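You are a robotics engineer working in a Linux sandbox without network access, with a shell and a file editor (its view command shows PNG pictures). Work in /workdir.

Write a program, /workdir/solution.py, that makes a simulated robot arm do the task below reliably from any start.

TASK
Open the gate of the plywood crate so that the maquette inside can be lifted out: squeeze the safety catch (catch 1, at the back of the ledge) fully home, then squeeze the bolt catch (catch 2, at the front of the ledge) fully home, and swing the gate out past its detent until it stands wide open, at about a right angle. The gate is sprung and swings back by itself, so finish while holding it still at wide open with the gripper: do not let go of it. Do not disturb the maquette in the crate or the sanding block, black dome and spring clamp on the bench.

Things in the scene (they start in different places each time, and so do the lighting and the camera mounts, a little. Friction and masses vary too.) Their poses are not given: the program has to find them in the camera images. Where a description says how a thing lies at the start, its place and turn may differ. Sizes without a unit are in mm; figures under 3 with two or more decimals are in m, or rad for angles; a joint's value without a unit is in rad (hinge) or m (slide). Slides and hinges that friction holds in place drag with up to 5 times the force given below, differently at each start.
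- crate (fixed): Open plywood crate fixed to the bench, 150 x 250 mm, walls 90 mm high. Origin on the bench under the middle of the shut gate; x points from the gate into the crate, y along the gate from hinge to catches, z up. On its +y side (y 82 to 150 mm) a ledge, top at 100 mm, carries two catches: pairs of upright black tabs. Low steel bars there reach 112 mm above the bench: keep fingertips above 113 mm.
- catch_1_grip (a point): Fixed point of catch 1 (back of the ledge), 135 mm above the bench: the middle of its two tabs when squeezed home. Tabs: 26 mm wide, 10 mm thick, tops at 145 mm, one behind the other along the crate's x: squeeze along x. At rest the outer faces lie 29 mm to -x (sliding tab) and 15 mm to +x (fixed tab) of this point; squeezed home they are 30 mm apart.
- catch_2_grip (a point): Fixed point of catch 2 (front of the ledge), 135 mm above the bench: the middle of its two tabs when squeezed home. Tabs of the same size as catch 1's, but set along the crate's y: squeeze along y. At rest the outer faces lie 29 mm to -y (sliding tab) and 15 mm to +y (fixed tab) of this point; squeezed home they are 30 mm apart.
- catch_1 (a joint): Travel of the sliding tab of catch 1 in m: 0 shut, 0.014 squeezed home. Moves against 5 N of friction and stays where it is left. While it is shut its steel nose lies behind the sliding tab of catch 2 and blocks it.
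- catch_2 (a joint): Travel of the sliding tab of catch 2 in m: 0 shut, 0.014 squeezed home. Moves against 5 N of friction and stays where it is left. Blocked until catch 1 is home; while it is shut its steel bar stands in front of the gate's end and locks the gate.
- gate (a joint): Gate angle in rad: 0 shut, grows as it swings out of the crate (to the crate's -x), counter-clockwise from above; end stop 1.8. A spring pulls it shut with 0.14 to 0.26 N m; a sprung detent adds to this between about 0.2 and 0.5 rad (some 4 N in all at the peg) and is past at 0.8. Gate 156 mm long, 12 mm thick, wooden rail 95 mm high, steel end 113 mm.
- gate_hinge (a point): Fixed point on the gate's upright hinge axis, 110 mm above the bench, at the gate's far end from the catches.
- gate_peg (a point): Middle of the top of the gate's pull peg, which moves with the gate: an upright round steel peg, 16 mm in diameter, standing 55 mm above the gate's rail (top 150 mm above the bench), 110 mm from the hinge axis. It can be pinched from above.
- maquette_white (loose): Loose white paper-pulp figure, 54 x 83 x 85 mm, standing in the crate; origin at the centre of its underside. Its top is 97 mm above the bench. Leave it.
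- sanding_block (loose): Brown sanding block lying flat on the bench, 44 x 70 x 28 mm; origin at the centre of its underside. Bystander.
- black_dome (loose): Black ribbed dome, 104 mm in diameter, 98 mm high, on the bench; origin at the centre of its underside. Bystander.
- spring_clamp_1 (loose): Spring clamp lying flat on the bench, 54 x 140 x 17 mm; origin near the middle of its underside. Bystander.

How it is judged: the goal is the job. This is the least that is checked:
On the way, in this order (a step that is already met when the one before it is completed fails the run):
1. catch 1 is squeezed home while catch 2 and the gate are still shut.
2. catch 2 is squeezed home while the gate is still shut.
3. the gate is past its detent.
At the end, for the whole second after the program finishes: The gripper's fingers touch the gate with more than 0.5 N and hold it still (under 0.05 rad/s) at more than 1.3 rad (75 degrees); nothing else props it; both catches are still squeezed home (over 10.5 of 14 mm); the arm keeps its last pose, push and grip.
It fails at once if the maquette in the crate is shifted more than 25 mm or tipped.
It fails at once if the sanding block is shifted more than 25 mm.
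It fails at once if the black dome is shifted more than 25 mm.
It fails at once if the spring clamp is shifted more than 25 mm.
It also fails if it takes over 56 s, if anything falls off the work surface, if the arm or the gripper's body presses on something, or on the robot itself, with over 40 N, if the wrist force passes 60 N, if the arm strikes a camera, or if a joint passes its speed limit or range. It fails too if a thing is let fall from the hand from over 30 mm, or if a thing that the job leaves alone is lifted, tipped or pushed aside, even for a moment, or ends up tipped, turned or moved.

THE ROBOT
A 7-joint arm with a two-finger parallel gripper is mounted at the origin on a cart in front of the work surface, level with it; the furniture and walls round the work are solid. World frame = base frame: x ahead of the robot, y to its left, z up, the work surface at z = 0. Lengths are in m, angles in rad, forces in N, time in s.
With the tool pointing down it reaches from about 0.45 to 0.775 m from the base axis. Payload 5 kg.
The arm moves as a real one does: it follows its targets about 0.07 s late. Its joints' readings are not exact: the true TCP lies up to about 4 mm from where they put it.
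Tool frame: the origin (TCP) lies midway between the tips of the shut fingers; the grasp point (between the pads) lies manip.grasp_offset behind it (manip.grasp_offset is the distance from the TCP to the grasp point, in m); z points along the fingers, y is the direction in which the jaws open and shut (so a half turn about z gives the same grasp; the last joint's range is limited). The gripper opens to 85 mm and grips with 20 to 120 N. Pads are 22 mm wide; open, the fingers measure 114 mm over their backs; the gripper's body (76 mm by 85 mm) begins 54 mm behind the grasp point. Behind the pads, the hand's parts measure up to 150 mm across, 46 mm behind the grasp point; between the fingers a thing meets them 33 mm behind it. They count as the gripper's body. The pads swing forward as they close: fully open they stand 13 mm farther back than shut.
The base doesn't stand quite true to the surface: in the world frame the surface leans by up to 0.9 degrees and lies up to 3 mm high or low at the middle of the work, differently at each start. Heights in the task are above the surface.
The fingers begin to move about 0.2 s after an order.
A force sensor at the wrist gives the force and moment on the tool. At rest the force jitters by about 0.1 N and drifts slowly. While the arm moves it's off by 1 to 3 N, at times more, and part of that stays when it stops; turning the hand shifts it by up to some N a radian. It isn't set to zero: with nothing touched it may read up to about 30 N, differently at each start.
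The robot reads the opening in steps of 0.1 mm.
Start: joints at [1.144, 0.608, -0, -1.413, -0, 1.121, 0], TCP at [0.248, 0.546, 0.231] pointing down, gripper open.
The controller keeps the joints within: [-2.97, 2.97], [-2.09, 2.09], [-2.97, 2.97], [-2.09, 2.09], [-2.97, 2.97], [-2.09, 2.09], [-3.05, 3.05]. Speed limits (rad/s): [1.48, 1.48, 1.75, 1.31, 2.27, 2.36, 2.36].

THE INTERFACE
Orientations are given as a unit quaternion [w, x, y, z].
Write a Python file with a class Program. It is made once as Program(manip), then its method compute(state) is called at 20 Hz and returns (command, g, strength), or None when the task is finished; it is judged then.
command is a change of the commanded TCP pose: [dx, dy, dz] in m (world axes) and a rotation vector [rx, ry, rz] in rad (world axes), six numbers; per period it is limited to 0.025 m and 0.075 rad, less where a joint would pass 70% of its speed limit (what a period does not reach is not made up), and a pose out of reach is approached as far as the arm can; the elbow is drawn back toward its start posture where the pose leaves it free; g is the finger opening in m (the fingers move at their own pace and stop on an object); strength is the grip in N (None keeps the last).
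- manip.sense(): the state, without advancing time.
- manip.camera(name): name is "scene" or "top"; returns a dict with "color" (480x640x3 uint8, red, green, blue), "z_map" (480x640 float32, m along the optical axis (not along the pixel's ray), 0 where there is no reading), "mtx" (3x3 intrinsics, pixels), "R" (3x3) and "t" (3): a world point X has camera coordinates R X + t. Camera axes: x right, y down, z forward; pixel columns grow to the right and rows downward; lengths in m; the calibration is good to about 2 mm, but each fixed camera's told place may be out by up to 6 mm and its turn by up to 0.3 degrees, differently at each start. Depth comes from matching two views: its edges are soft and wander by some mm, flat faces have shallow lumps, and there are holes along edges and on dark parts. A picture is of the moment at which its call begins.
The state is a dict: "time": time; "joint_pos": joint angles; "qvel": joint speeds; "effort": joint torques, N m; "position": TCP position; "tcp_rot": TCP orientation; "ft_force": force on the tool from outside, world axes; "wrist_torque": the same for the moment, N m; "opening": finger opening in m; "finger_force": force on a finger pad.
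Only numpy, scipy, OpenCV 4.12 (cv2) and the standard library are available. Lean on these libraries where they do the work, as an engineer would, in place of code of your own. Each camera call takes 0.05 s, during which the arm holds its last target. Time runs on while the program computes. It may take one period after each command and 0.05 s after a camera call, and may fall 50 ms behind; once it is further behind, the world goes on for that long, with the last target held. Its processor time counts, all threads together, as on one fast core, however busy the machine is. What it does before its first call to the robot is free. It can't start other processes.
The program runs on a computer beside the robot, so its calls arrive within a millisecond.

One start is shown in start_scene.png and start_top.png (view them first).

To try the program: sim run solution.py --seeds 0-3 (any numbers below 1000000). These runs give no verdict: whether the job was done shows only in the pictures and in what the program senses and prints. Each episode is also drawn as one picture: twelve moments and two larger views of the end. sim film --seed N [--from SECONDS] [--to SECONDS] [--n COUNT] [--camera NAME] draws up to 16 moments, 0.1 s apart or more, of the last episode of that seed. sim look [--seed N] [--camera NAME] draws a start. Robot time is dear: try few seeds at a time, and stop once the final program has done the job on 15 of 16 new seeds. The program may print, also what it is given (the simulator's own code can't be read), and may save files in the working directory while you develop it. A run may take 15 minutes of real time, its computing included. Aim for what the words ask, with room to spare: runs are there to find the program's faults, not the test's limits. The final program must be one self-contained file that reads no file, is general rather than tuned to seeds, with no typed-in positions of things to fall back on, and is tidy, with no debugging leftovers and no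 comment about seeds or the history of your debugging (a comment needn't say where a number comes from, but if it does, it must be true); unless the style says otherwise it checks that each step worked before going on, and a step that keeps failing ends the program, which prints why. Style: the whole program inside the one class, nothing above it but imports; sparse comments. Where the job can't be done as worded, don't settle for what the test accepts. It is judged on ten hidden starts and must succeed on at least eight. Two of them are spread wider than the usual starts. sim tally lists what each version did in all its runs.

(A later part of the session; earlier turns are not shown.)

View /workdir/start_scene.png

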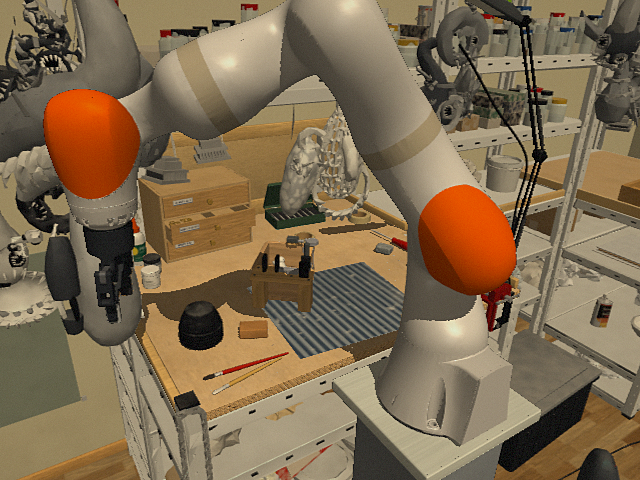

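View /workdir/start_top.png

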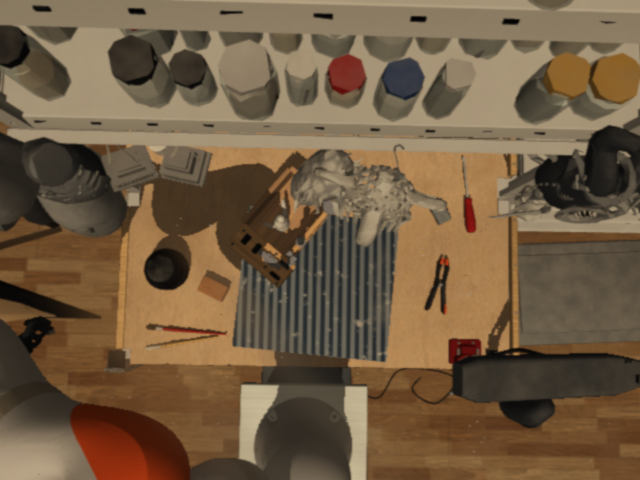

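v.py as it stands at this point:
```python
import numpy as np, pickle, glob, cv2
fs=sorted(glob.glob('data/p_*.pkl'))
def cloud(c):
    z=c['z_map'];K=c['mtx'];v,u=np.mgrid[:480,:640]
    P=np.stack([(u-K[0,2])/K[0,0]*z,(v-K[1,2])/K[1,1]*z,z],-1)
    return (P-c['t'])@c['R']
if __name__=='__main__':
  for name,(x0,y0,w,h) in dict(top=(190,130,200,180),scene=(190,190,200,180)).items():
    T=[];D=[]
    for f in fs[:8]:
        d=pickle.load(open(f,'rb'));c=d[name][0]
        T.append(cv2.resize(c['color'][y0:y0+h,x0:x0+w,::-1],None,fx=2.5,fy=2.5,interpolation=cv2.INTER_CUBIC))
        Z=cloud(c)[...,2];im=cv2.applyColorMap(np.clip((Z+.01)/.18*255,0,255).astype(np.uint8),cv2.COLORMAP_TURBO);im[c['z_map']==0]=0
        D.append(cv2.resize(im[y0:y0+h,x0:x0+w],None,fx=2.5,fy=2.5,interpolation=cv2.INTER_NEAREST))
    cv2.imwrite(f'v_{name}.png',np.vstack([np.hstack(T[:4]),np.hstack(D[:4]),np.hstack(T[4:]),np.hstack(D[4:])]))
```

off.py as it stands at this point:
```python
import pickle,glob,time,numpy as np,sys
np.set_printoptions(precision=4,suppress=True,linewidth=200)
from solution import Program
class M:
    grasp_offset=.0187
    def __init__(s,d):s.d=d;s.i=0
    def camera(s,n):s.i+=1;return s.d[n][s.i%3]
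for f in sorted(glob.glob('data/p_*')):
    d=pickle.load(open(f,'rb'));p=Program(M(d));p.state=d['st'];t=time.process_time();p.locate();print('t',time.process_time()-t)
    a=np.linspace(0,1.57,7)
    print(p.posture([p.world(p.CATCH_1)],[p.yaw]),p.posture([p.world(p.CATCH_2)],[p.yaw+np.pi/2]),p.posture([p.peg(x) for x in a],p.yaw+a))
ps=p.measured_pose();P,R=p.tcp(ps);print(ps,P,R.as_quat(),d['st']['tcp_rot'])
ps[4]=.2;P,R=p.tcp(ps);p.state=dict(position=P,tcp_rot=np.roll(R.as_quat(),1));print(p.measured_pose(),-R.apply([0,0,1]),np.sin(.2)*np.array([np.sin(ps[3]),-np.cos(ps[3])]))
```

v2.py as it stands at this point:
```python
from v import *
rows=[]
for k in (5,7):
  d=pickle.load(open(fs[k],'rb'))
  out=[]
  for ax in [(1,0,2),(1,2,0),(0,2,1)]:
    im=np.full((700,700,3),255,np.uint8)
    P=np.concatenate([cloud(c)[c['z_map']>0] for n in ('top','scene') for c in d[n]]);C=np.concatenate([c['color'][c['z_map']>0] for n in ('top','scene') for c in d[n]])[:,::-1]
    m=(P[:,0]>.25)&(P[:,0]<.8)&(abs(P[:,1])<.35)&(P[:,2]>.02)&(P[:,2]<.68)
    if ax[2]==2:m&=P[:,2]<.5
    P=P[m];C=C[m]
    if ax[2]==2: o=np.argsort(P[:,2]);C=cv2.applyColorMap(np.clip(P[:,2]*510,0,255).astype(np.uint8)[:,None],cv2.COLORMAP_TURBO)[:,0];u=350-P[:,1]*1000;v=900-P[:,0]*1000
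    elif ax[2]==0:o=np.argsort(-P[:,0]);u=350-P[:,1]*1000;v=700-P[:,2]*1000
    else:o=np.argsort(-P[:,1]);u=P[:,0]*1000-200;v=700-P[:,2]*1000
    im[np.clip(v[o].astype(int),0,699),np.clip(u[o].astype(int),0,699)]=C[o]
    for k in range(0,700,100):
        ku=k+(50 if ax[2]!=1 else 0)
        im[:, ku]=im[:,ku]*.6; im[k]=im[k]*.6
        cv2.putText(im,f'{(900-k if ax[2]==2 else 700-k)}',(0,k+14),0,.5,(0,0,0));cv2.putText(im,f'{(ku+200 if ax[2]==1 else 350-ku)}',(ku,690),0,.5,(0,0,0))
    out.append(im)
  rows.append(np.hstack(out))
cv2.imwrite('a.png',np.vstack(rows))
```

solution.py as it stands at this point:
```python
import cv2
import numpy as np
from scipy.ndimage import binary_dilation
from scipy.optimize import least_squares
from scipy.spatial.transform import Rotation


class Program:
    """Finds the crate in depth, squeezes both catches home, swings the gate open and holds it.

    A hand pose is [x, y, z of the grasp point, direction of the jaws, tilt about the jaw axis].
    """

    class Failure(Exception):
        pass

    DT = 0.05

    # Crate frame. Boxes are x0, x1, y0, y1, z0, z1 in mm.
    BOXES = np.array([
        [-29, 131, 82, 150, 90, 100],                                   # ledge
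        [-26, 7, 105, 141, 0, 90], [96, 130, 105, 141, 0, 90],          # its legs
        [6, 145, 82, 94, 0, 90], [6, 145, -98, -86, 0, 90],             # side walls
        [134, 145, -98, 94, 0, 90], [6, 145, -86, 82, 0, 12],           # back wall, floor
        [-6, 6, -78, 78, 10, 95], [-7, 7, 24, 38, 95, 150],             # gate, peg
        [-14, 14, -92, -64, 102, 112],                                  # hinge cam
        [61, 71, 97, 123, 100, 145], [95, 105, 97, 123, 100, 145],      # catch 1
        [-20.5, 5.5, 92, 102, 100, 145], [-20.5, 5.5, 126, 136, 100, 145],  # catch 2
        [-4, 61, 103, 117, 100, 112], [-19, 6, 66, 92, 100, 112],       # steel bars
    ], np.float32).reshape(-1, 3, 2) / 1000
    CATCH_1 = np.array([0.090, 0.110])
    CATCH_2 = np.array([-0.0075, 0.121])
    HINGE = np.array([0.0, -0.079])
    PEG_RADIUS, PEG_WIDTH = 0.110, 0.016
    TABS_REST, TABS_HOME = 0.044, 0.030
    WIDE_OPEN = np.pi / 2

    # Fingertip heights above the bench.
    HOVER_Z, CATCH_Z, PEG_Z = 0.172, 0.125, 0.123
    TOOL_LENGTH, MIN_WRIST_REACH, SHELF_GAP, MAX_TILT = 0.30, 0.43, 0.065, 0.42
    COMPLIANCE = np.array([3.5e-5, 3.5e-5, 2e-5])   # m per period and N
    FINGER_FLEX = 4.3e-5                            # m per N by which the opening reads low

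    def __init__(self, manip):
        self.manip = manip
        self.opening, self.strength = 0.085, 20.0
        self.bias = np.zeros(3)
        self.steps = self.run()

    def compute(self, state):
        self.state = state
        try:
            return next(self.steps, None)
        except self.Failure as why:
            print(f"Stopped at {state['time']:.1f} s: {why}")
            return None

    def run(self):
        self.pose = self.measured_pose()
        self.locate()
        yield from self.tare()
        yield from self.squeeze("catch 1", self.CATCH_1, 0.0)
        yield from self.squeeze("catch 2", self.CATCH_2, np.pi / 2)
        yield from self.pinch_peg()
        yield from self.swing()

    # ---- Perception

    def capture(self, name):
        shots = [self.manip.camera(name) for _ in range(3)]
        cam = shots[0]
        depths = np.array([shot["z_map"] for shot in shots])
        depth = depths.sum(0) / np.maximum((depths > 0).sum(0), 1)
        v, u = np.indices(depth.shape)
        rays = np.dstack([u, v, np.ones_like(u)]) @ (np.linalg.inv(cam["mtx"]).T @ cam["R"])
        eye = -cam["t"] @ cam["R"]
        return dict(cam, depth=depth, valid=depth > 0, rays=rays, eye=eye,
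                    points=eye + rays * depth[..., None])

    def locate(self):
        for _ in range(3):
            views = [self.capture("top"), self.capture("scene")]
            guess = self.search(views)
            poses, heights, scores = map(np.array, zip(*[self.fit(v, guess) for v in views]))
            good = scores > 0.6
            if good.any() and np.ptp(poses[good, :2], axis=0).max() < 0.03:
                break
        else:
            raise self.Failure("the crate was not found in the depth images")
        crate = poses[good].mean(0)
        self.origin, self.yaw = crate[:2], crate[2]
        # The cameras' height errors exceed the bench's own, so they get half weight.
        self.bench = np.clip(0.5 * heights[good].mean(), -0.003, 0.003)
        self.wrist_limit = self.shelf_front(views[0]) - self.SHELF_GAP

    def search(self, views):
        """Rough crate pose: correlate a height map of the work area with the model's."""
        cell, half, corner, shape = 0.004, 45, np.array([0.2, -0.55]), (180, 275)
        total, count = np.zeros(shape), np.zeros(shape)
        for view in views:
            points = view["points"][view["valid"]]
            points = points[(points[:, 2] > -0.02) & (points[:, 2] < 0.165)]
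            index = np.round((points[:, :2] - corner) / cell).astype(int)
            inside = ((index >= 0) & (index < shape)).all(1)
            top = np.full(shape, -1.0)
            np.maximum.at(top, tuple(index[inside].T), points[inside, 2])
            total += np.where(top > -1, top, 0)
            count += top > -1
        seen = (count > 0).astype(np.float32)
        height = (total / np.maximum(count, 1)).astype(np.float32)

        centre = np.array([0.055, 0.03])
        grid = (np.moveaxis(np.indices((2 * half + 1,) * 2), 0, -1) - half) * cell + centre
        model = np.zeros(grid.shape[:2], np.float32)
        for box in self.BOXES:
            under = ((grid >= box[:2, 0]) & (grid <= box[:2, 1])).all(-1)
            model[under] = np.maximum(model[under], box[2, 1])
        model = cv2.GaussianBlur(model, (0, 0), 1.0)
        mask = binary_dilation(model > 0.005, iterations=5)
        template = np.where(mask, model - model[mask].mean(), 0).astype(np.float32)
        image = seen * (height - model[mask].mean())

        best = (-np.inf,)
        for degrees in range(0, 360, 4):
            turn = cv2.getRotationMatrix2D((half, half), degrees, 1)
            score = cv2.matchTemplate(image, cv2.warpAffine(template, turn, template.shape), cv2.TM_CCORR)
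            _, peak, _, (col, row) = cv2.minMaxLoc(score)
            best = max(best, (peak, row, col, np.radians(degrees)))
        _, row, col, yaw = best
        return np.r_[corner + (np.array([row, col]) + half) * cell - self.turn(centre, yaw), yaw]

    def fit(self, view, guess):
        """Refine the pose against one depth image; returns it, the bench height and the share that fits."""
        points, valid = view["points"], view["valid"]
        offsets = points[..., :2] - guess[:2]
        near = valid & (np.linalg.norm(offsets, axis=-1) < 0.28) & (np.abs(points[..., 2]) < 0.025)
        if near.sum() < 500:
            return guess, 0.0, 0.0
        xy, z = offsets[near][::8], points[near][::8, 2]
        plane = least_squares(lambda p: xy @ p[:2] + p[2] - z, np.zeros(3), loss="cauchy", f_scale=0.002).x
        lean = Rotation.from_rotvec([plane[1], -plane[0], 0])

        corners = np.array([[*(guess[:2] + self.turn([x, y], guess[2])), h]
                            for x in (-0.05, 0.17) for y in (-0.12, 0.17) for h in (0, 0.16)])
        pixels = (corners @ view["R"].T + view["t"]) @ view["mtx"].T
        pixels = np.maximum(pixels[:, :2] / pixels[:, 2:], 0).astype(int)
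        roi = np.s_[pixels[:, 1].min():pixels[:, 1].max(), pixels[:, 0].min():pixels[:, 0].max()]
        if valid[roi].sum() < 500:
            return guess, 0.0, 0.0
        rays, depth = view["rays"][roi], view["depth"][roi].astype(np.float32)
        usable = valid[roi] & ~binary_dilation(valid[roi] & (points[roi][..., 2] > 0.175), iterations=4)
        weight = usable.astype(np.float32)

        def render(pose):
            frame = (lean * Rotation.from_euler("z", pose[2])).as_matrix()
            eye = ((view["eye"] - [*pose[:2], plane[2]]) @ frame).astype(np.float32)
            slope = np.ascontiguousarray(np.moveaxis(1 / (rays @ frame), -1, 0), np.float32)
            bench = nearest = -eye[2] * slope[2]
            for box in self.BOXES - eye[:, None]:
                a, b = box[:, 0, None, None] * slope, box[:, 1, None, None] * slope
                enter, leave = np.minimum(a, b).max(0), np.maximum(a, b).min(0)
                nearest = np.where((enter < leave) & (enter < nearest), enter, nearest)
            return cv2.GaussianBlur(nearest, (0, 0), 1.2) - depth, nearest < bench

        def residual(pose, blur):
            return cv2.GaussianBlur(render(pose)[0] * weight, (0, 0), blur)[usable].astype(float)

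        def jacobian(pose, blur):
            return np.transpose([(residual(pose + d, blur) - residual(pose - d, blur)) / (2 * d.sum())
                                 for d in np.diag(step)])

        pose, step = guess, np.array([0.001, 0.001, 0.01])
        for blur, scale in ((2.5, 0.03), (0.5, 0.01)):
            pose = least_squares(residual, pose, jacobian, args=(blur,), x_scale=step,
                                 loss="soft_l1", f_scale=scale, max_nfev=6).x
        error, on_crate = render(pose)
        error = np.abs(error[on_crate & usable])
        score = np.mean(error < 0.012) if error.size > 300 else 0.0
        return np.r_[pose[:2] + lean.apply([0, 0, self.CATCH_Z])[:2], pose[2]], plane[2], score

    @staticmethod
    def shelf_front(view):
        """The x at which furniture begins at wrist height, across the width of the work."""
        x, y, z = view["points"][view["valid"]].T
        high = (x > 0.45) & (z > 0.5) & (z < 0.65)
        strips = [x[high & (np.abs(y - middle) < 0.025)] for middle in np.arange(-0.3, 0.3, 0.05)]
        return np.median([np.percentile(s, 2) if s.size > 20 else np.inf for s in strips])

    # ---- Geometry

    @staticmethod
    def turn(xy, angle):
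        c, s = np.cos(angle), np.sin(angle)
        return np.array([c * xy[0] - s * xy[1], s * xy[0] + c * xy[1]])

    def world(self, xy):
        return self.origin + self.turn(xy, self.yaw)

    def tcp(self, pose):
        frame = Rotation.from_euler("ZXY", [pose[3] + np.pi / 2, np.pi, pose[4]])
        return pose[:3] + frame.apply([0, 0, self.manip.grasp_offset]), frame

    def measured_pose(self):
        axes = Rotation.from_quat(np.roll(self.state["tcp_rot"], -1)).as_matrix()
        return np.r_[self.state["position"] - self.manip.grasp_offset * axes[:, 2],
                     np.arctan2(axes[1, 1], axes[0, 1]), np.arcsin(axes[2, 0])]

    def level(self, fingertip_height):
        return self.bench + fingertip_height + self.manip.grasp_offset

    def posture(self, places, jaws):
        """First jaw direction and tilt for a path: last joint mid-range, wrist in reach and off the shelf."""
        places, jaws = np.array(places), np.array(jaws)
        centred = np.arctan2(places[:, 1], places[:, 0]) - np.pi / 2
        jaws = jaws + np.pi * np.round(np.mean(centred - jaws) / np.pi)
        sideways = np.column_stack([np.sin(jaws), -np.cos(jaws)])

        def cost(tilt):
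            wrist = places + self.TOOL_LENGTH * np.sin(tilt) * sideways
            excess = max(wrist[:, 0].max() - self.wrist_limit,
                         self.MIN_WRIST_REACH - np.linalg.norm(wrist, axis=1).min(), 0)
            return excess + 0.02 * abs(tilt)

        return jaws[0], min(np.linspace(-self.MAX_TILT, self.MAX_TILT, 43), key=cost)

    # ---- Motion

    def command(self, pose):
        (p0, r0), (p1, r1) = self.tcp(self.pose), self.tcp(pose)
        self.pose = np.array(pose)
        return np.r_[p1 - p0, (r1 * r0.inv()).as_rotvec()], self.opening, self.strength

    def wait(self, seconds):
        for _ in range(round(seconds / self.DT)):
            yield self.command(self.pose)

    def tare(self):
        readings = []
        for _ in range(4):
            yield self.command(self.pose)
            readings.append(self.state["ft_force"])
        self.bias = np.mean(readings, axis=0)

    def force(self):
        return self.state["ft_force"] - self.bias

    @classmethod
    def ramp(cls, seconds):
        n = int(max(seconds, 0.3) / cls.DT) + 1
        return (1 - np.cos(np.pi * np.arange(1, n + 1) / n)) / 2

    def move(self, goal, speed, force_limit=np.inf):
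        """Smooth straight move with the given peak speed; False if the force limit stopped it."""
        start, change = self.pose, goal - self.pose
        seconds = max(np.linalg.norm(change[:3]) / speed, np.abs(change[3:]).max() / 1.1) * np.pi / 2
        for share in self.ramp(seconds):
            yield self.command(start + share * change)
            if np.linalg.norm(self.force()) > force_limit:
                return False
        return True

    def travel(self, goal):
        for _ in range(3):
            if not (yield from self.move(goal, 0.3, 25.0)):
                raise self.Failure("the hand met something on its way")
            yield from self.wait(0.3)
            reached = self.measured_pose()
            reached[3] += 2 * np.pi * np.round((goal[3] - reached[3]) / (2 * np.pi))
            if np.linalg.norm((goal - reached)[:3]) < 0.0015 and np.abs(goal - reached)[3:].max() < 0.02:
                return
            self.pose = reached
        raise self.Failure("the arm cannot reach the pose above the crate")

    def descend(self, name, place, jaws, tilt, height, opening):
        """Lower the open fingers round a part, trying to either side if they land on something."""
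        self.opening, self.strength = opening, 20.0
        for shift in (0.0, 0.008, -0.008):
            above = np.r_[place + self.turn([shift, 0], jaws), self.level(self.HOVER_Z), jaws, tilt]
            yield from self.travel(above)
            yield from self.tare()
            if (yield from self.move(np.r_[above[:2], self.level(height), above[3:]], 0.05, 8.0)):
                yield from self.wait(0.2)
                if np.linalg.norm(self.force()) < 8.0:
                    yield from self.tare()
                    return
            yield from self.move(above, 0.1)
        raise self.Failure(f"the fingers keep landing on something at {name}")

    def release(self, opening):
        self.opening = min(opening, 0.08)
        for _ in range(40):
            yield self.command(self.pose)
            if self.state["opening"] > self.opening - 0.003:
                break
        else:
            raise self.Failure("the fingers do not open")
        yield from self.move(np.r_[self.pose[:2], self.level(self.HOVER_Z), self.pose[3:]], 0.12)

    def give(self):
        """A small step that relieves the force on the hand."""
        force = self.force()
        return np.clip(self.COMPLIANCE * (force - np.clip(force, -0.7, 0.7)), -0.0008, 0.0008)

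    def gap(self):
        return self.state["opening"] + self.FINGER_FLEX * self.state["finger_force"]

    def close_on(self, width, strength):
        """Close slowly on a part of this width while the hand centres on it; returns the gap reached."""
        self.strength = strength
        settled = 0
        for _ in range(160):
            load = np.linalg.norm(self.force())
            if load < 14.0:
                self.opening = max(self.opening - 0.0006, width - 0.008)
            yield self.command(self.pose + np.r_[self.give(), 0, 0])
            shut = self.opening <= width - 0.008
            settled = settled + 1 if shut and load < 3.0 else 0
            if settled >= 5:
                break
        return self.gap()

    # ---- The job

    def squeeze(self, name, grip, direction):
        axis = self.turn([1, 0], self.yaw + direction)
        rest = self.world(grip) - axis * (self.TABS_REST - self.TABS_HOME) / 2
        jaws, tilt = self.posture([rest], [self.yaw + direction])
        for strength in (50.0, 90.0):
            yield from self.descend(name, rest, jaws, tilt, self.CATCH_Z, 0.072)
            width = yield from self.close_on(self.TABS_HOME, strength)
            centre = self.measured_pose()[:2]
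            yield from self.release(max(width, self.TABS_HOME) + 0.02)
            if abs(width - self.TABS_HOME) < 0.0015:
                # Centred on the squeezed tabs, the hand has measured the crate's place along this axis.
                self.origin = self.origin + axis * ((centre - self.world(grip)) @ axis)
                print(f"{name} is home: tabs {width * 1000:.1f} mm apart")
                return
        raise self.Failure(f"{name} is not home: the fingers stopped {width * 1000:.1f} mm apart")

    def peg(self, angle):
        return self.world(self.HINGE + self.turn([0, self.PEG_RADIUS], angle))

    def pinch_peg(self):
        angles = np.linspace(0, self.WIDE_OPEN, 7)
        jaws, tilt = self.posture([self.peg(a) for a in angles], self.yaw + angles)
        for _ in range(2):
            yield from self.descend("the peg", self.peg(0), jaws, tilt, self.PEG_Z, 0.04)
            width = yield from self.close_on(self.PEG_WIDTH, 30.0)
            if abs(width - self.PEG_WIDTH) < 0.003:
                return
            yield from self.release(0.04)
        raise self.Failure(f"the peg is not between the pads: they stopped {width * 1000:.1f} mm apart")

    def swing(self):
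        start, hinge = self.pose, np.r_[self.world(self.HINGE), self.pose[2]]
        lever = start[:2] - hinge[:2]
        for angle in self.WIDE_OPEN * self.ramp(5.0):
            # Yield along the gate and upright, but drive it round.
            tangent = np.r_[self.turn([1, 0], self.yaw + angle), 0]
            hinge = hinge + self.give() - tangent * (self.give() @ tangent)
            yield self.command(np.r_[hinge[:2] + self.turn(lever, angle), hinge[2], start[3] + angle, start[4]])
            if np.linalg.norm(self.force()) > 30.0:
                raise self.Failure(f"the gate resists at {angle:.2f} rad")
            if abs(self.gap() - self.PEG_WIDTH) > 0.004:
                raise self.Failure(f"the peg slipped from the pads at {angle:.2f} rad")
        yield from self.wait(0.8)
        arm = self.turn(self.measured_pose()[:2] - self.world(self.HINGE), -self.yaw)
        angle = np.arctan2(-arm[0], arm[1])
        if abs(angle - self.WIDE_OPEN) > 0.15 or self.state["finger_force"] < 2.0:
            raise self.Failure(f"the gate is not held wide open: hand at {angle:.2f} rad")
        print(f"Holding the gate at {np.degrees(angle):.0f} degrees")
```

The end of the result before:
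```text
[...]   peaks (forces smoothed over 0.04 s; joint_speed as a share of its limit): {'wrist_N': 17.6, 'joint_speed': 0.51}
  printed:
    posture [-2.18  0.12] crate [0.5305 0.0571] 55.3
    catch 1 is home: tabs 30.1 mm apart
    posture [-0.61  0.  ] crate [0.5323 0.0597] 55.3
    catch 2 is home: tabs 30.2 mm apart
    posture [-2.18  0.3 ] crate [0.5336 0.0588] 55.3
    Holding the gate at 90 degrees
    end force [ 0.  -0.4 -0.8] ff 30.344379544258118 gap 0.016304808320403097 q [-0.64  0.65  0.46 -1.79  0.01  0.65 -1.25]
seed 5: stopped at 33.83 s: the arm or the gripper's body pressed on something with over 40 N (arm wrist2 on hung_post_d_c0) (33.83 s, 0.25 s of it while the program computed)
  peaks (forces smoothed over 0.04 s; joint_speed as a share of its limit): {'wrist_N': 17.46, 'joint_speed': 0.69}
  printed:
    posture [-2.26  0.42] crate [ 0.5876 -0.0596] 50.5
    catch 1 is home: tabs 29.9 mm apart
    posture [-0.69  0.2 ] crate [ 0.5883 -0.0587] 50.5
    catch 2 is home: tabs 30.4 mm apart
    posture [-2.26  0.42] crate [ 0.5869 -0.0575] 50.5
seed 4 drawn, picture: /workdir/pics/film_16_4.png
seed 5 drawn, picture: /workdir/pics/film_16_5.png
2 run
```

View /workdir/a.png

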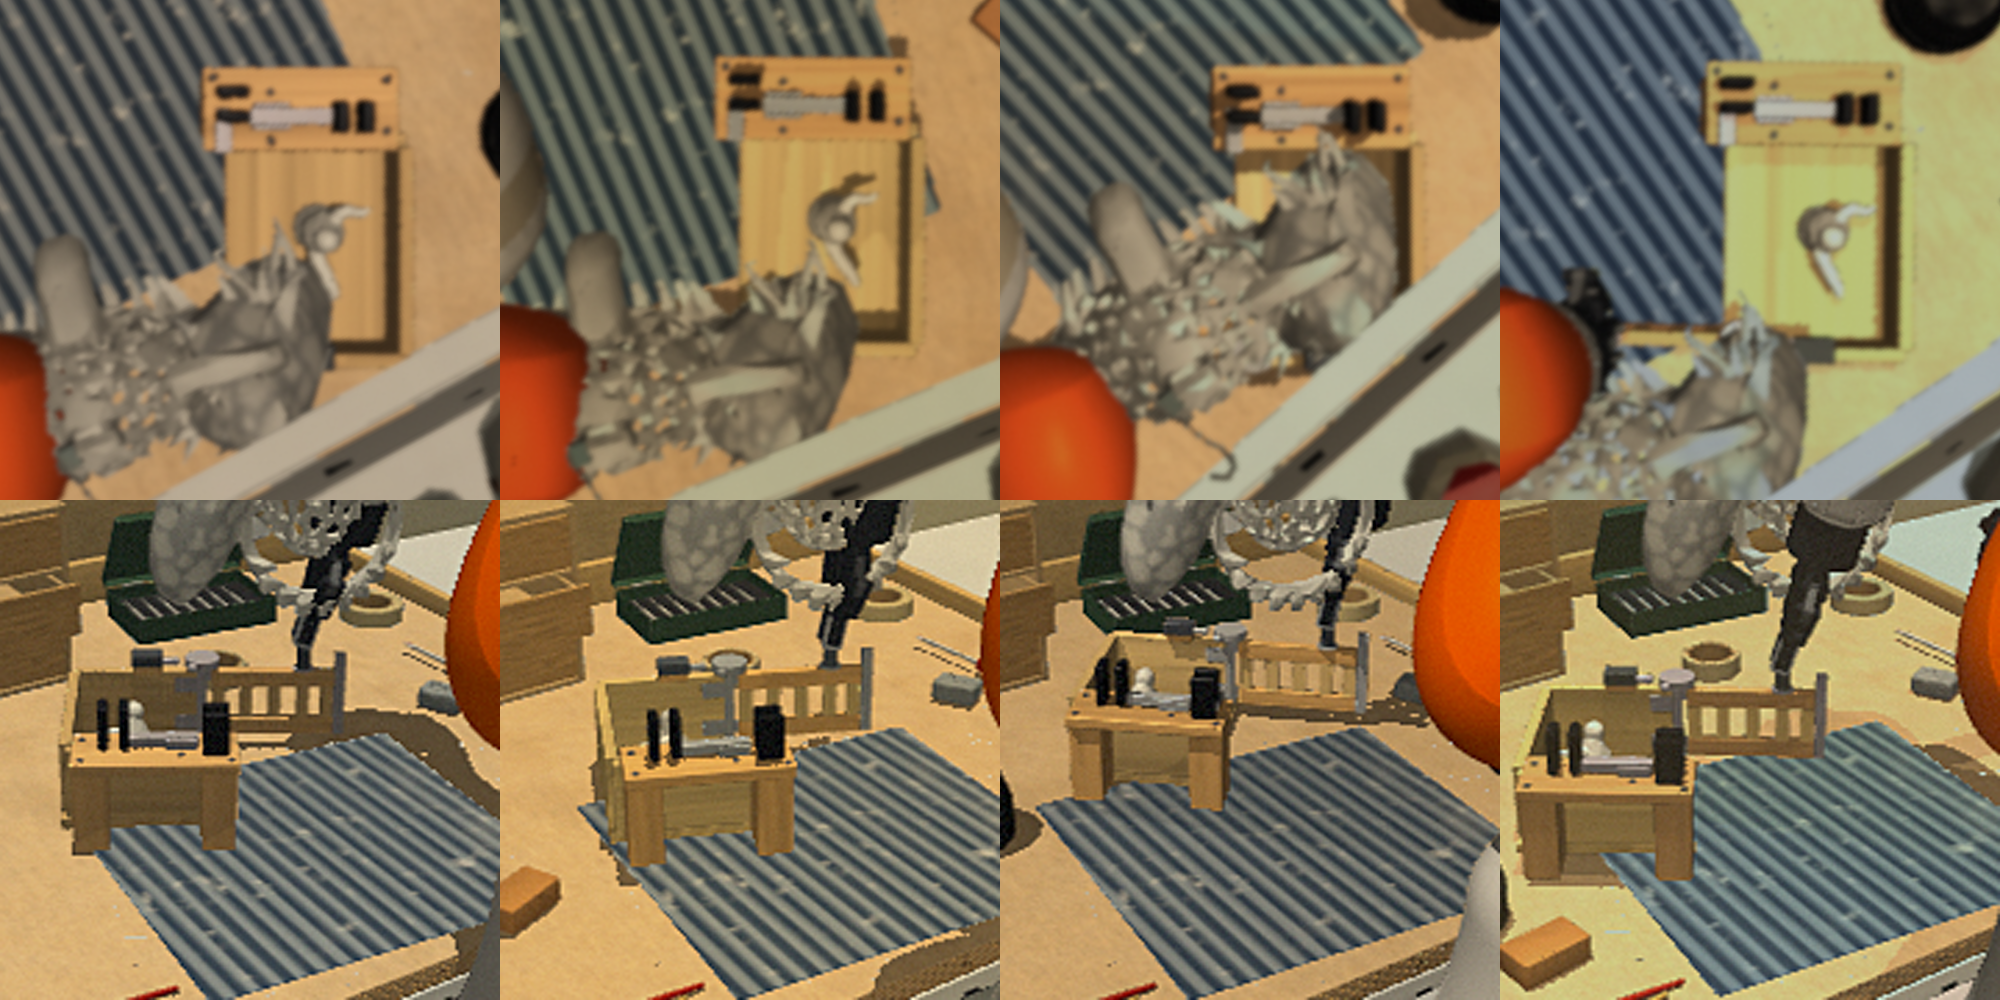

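```bash
cd /workdir; cat > v3.py <<'E'
from v import *
rows=[]
for k in (4,7):
  d=pickle.load(open(fs[k],'rb'))
  out=[]
  for ax in [(1,0,2),(1,2,0)]:
    im=np.full((600,1100,3),255,np.uint8)
    P=np.concatenate([cloud(c)[c['z_map']>0] for n in ('top','scene') for c in d[n]]);C=np.concatenate([c['color'][c['z_map']>0] for n in ('top','scene') for c in d[n]])[:,::-1]
    m=(P[:,0]>.35)&(P[:,0]<.8)&(abs(P[:,1])<.55)&(P[:,2]>.12)&(P[:,2]<.7)
    if ax[2]==2:m&=P[:,2]<.6
    else:m&=P[:,0]<.63
    P=P[m];C=C[m]
    if ax[2]==2: o=np.argsort(-P[:,2]);C=cv2.applyColorMap(np.clip(P[:,2]*420,0,255).astype(np.uint8)[:,None],cv2.COLORMAP_TURBO)[:,0];u=550-P[:,1]*1000;v=900-P[:,0]*1000
    else:o=np.argsort(-P[:,0]);u=550-P[:,1]*1000;v=700-P[:,2]*1000
    im[np.clip(v[o].astype(int),0,599),np.clip(u[o].astype(int),0,1099)]=C[o]
    for k in range(0,1100,100):
        im[:, k+50]=im[:,k+50]*.6;cv2.putText(im,f'{500-k}',(k+50,590),0,.5,(0,0,0))
        if k<600: im[k]=im[k]*.6;cv2.putText(im,f'{(900-k if ax[2]==2 else 700-k)}',(0,k+14),0,.5,(0,0,0))
    out.append(im)
  rows.append(np.hstack(out))
cv2.imwrite('a.png',np.vstack(rows))
E
python3 v3.py
```

View /workdir/a.png

View /workdir/pics/film_16_5.png

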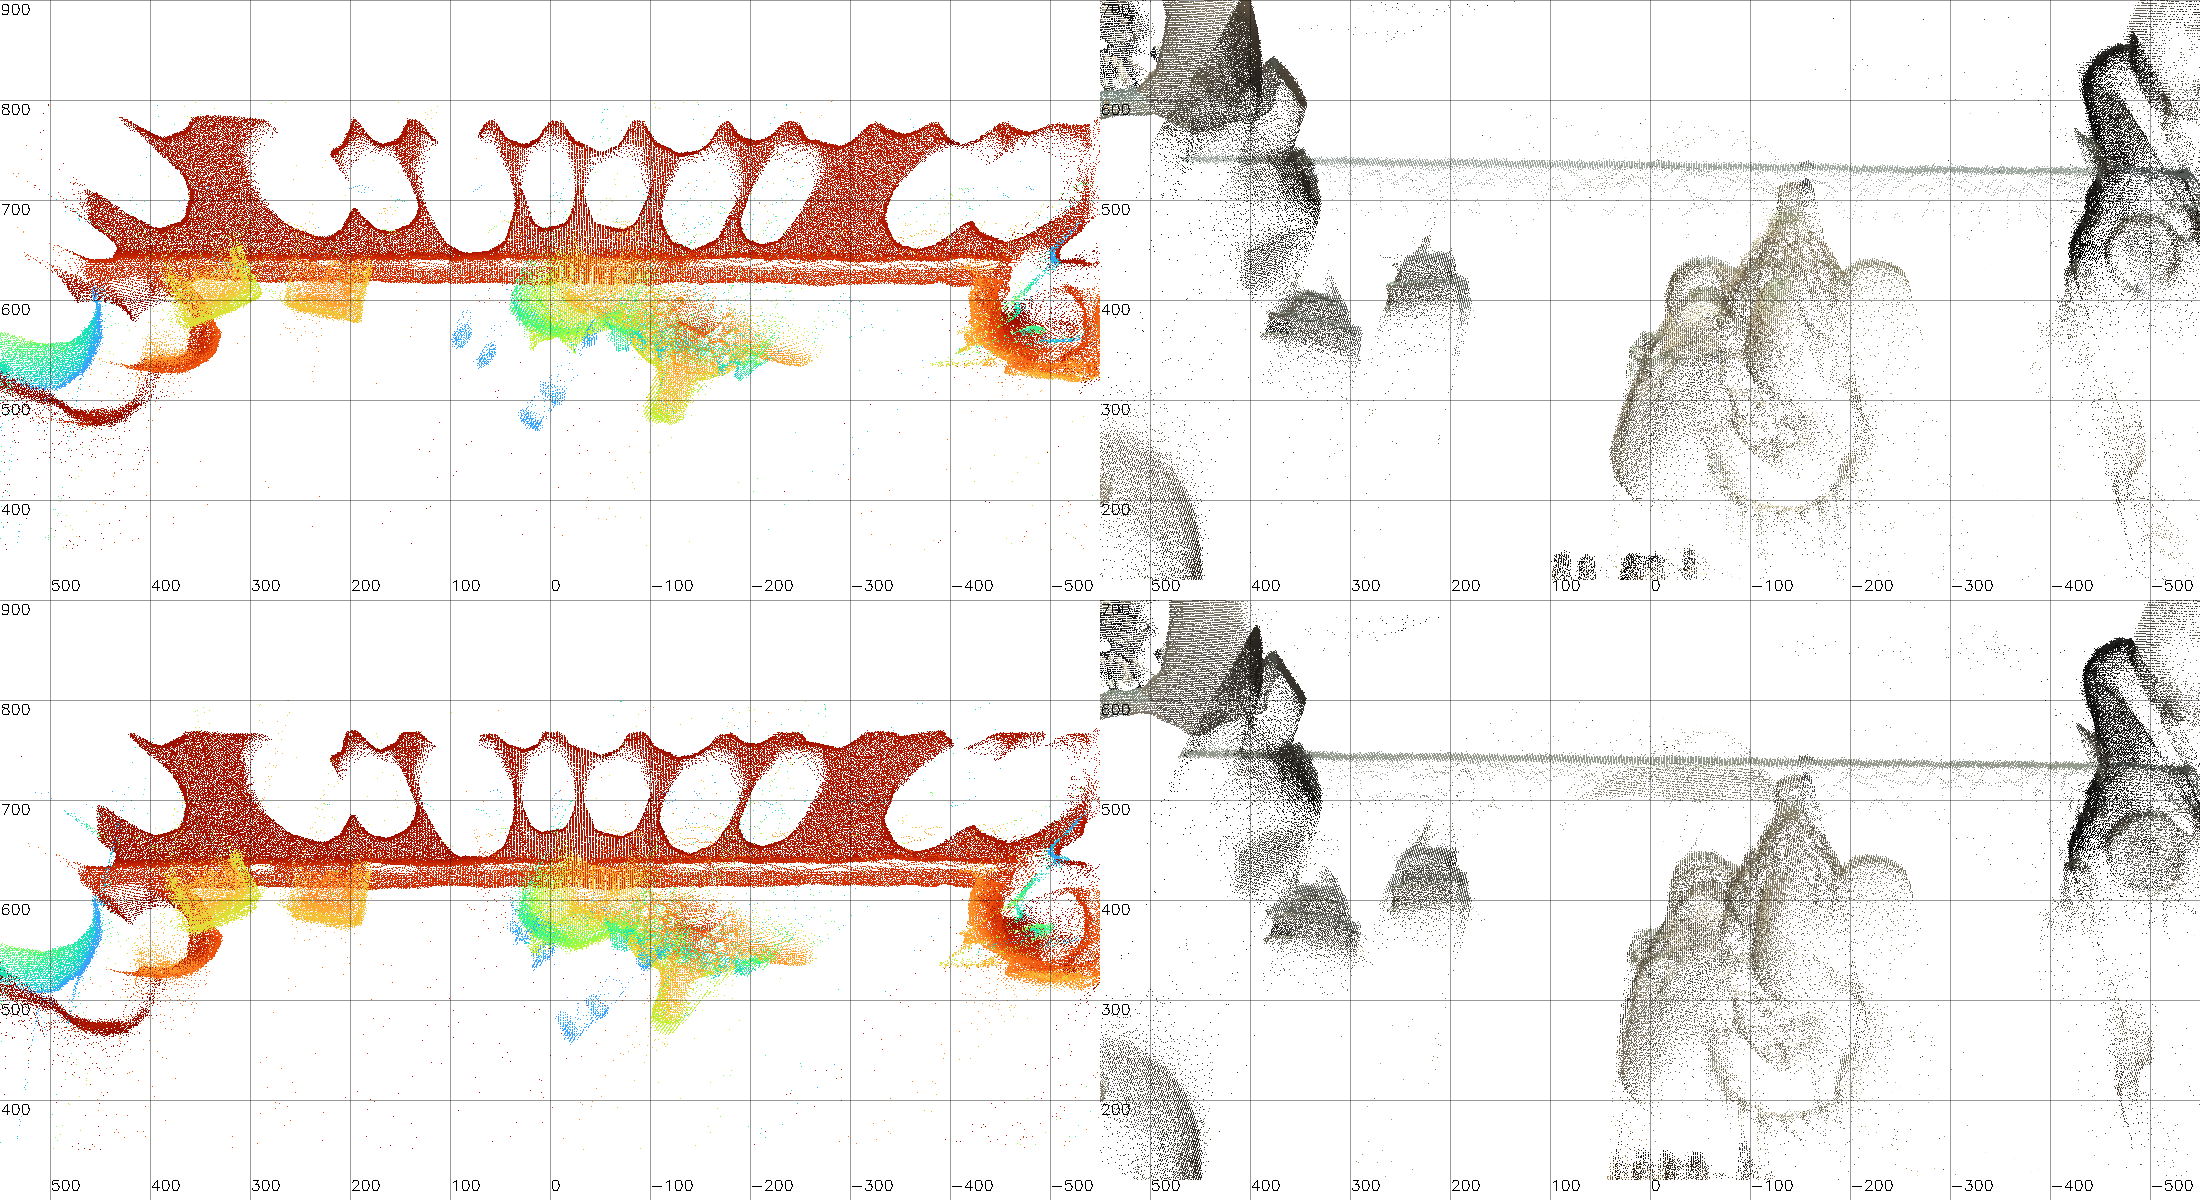

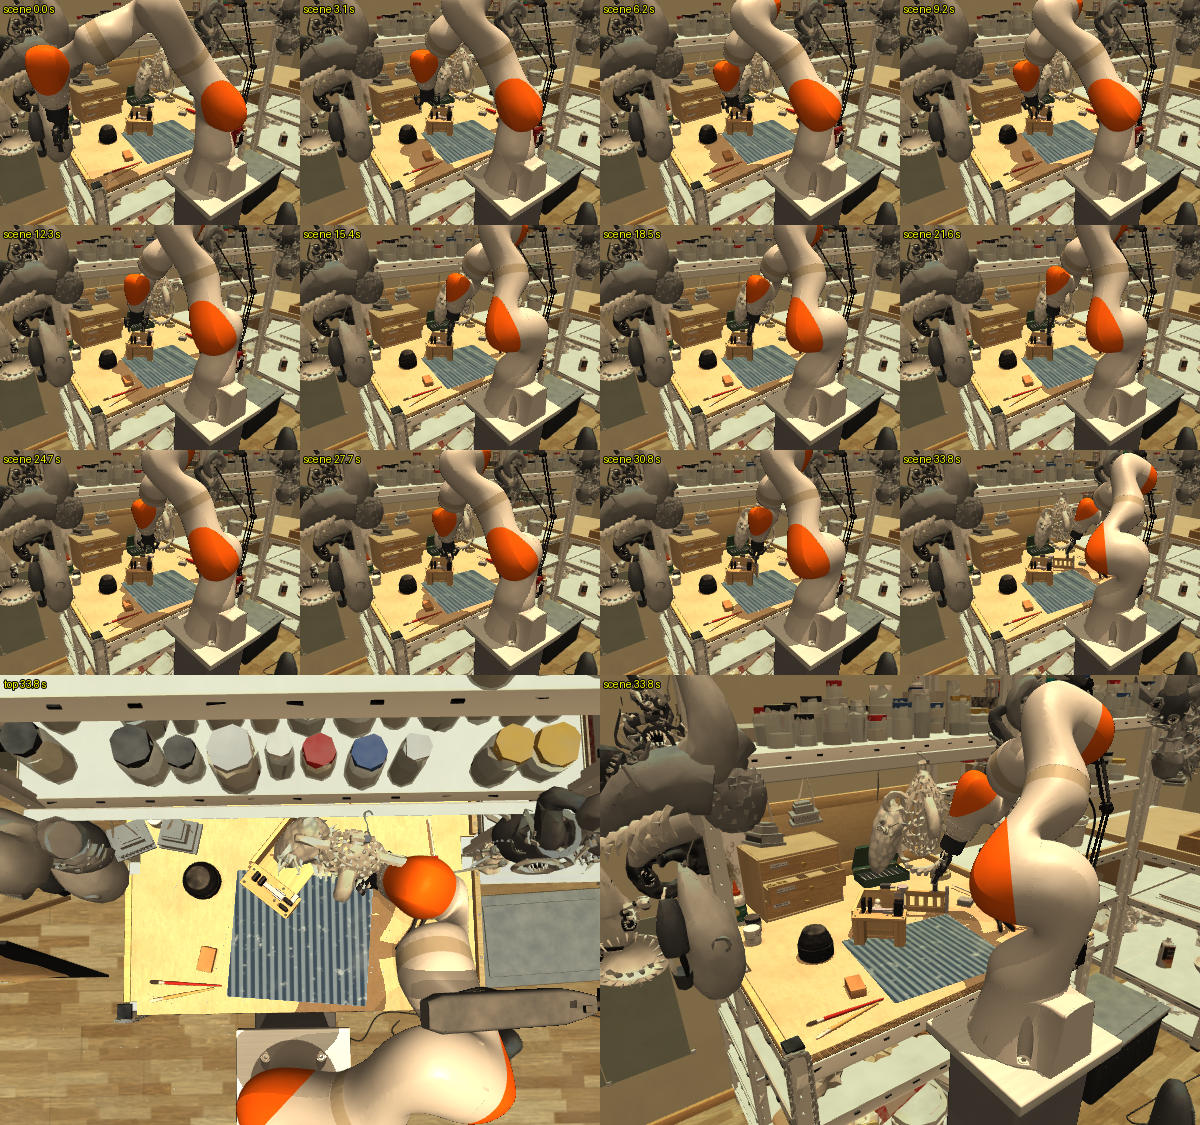

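```bash
cd /workdir; python3 - <<'E'
s=open('solution.py').read()
s=s.replace("""    TOOL_LENGTH, MIN_WRIST_REACH, SHELF_GAP, MAX_TILT = 0.30, 0.43, 0.065, 0.42
""","""    GRASP_TO_WRIST, MIN_WRIST_REACH, ENTRY_REACH, MAX_TILT = 0.281, 0.43, 0.46, 0.42
    # Room kept between the wrist's centre and the furniture; the wrist bulges to the right.
    GAP_AHEAD, GAP_AHEAD_LOW, GAP_LEFT, GAP_RIGHT = 0.065, 0.04, 0.13, 0.18
""")
s=s.replace("        self.wrist_limit = self.shelf_front(views[0]) - self.SHELF_GAP\n","        self.ahead, self.left, self.right = self.free_space(views[0])\n")
a=s.index("    def shelf_front");b=s.index("    # ---- Geometry")
s=s[:a]+'''    def free_space(view):
        """Where the furniture begins at wrist height: x of the shelf, y of what hangs left and right."""
        def nearest(values):
            return np.percentile(values, 2) if values.size > 20 else np.inf

        x, y, z = view["points"][view["valid"]].T
        shelf = (x > 0.45) & (z > 0.5) & (z < 0.65)
        ahead = np.median([nearest(x[shelf & (np.abs(y - strip) < 0.025)])
                           for strip in np.arange(-0.3, 0.3, 0.05)])
        before = (x > 0.45) & (x < ahead - 0.02) & (z > 0.42) & (z < 0.65)
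        return ahead, nearest(y[before & (y > 0.3)]), -nearest(-y[before & (y < -0.3)])

'''+s[b:]
a=s.index("    def posture(");b=s.index("    # ---- Motion")
s=s[:a]+'''    def posture(self, places, jaws, twists=(0.0,)):
        """Jaw direction and tilt to start a path with: last joint mid-range, wrist in reach and clear."""
        places, jaws = np.array(places), np.array(jaws)
        centred = np.arctan2(places[:, 1], places[:, 0]) - np.pi / 2
        jaws = jaws + np.pi * np.round(np.mean(centred - jaws) / np.pi)
        # Only the first place is entered from hover height, where the wrist is level with the shelf.
        gap_ahead = np.where(np.arange(len(places)) == 0, self.GAP_AHEAD, self.GAP_AHEAD_LOW)

        def cost(choice):
            twist, tilt = choice
            x, y = places.T + self.turn([0, -self.GRASP_TO_WRIST * np.sin(tilt)], jaws + twist)
            excess = np.max([x + gap_ahead - self.ahead, y + self.GAP_LEFT - self.left,
                             self.right + self.GAP_RIGHT - y, self.MIN_WRIST_REACH - np.hypot(x, y)])
            return max(excess, 0) + 0.02 * abs(tilt) + 0.003 * abs(twist)

        twist, tilt = min(product(twists, np.linspace(-self.MAX_TILT, self.MAX_TILT, 29)), key=cost)
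        return jaws[0] + twist, tilt

'''+s[b:]
s="from itertools import product\n\n"+s
s=s.replace("self.yaw + angles)\n","self.yaw + angles, np.linspace(-0.8, 0.8, 9))\n")
s=s.replace("        yield from self.tare()\n        yield from self.squeeze","        yield from self.enter()\n        yield from self.squeeze")
s=s.replace("    def squeeze(",'''    def enter(self):
        """Come round close to the base, inside the things that hang beside the bench."""
        place = self.world(self.CATCH_1)
        jaws, _ = self.posture([place], [self.yaw])
        place = place * min(1.0, self.ENTRY_REACH / np.linalg.norm(place))
        yield from self.tare()
        yield from self.travel(np.r_[place, self.level(self.HOVER_Z), jaws, 0.0])

    def squeeze(''')
open('solution.py','w').write(s)
E
cat > off.py <<'E'
import pickle,glob,time,numpy as np,sys
np.set_printoptions(precision=3,suppress=True,linewidth=200)
from solution import Program
class M:
    grasp_offset=.0187
    def __init__(s,d):s.d=d;s.i=0
    def camera(s,n):s.i+=1;return s.d[n][s.i%3]
def rep(p):
    a=np.linspace(0,1.57,7);out=[]
    for pl,j,tw in (([p.world(p.CATCH_1)],[p.yaw],(0,)),([p.world(p.CATCH_2)],[p.yaw+np.pi/2],(0,)),([p.peg(x) for x in a],p.yaw+a,np.linspace(-.8,.8,9))):
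        J,t=p.posture(pl,j,tw);x,y=np.array(pl).T+p.turn([0,-.281*np.sin(t)],J+np.array(j)-j[0])
        out.append(f'tw {(J-j[0]+1.57)%np.pi-1.57:5.2f} t {t:5.2f} x {x[0]:.3f}/{x.max():.3f} y {y.min():.3f}..{y.max():.3f} r {np.hypot(x,y).min():.3f}')
    print(p.origin,round(np.degrees(p.yaw)),' | '.join(out))
for f in sorted(glob.glob('data/p_*')):
    d=pickle.load(open(f,'rb'));p=Program(M(d));p.state=d['st'];p.locate();print(np.array([p.ahead,p.left,p.right]),end=' ');rep(p)
for x in (.5,.63):
  for y in (-.16,.09):
    for yaw in (28,75):p.origin=np.array([x,y]);p.yaw=np.radians(yaw);rep(p)
E
python3 off.py
```

```text
[ 0.623  0.348 -0.412] [ 0.549 -0.008] 67 tw  0.00 t  0.00 x 0.483/0.483 y 0.118..0.118 r 0.497 | tw  0.00 t  0.00 x 0.435/0.435 y 0.033..0.033 r 0.436 | tw  0.00 t  0.00 x 0.520/0.578 y -0.140..0.005 r 0.513
[ 0.623  0.338 -0.418] [ 0.595 -0.073] 41 tw  0.00 t  0.18 x 0.558/0.558 y 0.107..0.107 r 0.568 | tw  0.00 t  0.00 x 0.510/0.510 y 0.013..0.013 r 0.510 | tw  0.00 t  0.09 x 0.558/0.558 y -0.221..-0.031 r 0.526
[ 0.612  0.336 -0.421] [ 0.57  -0.004] 61 tw  0.00 t  0.00 x 0.517/0.517 y 0.128..0.128 r 0.533 | tw  0.00 t  0.00 x 0.461/0.461 y 0.048..0.048 r 0.463 | tw -0.20 t  0.09 x 0.524/0.570 y -0.158..0.027 r 0.506
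[ 0.622  0.338 -0.421] [ 0.613 -0.074] 48 tw  0.00 t  0.18 x 0.554/0.554 y 0.101..0.101 r 0.563 | tw  0.00 t  0.00 x 0.518/0.518 y 0.002..0.002 r 0.518 | tw  0.00 t  0.15 x 0.559/0.570 y -0.239..-0.025 r 0.531
[ 0.619  0.335 -0.423] [ 0.588 -0.06 ] 51 tw  0.00 t  0.03 x 0.553/0.553 y 0.085..0.085 r 0.560 | tw  0.00 t  0.00 x 0.489/0.489 y 0.012..0.012 r 0.490 | tw  0.00 t  0.06 x 0.551/0.568 y -0.208..-0.029 r 0.531
[ 0.62   0.345 -0.414] [0.53  0.057] 55 tw  0.00 t  0.00 x 0.491/0.491 y 0.194..0.194 r 0.528 | tw  0.00 t  0.00 x 0.427/0.427 y 0.120..0.120 r 0.443 | tw  0.00 t  0.00 x 0.505/0.533 y -0.078..0.075 r 0.486
[ 0.624  0.34  -0.42 ] [ 0.601 -0.08 ] 41 tw  0.00 t  0.21 x 0.558/0.558 y 0.107..0.107 r 0.568 | tw  0.00 t  0.00 x 0.515/0.515 y 0.007..0.007 r 0.515 | tw  0.00 t  0.12 x 0.558/0.558 y -0.233..-0.031 r 0.525
[ 0.615  0.334 -0.422] [ 0.554 -0.121] 35 tw  0.00 t  0.09 x 0.549/0.549 y 0.041..0.041 r 0.550 | tw  0.00 t  0.00 x 0.477/0.477 y -0.027..-0.027 r 0.478 | tw  0.00 t -0.06 x 0.545/0.545 y -0.240..-0.110 r 0.535
[ 0.5  -0.16] 28 tw  0.00 t  0.00 x 0.528/0.528 y -0.021..-0.021 r 0.528 | tw  0.00 t  0.00 x 0.437/0.437 y -0.057..-0.057 r 0.440 | tw  0.40 t -0.18 x 0.524/0.524 y -0.242..-0.164 r 0.518
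[ 0.5  -0.16] 75 tw  0.00 t -0.06 x 0.433/0.433 y -0.049..-0.049 r 0.436 | tw  0.00 t -0.39 x 0.354/0.354 y -0.239..-0.239 r 0.427 | tw  0.00 t -0.18 x 0.519/0.561 y -0.238..-0.165 r 0.544
[0.5  0.09] 28 tw  0.00 t -0.12 x 0.544/0.544 y 0.200..0.200 r 0.579 | tw  0.00 t  0.00 x 0.437/0.437 y 0.193..0.193 r 0.477 | tw  0.00 t -0.03 x 0.489/0.489 y -0.027..0.110 r 0.436
[0.5  0.09] 75 tw  0.00 t -0.03 x 0.425/0.425 y 0.203..0.203 r 0.471 | tw  0.00 t -0.21 x 0.396/0.396 y 0.171..0.171 r 0.432 | tw  0.00 t  0.00 x 0.470/0.548 y -0.037..0.098 r 0.471
[ 0.63 -0.16] 28 tw  0.00 t  0.42 x 0.604/0.604 y 0.081..0.081 r 0.609 | tw  0.00 t  0.09 x 0.544/0.544 y -0.069..-0.069 r 0.549 | tw  0.40 t  0.06 x 0.602/0.602 y -0.294..-0.122 r 0.580
[ 0.63 -0.16] 75 tw  0.00 t  0.00 x 0.547/0.547 y -0.045..-0.045 r 0.549 | tw  0.00 t  0.00 x 0.511/0.511 y -0.136..-0.136 r 0.529 | tw -0.80 t  0.15 x 0.580/0.641 y -0.307..-0.115 r 0.587
[0.63 0.09] 28 tw  0.00 t  0.21 x 0.630/0.630 y 0.281..0.281 r 0.690 | tw  0.00 t  0.09 x 0.544/0.544 y 0.181..0.181 r 0.574 | tw  0.60 t  0.27 x 0.549/0.549 y -0.098..0.152 r 0.491
[0.63 0.09] 75 tw  0.00 t  0.00 x 0.547/0.547 y 0.205..0.205 r 0.584 | tw  0.00 t  0.00 x 0.511/0.511 y 0.114..0.114 r 0.524 | tw -0.80 t  0.42 x 0.544/0.578 y -0.092..0.198 r 0.503
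```

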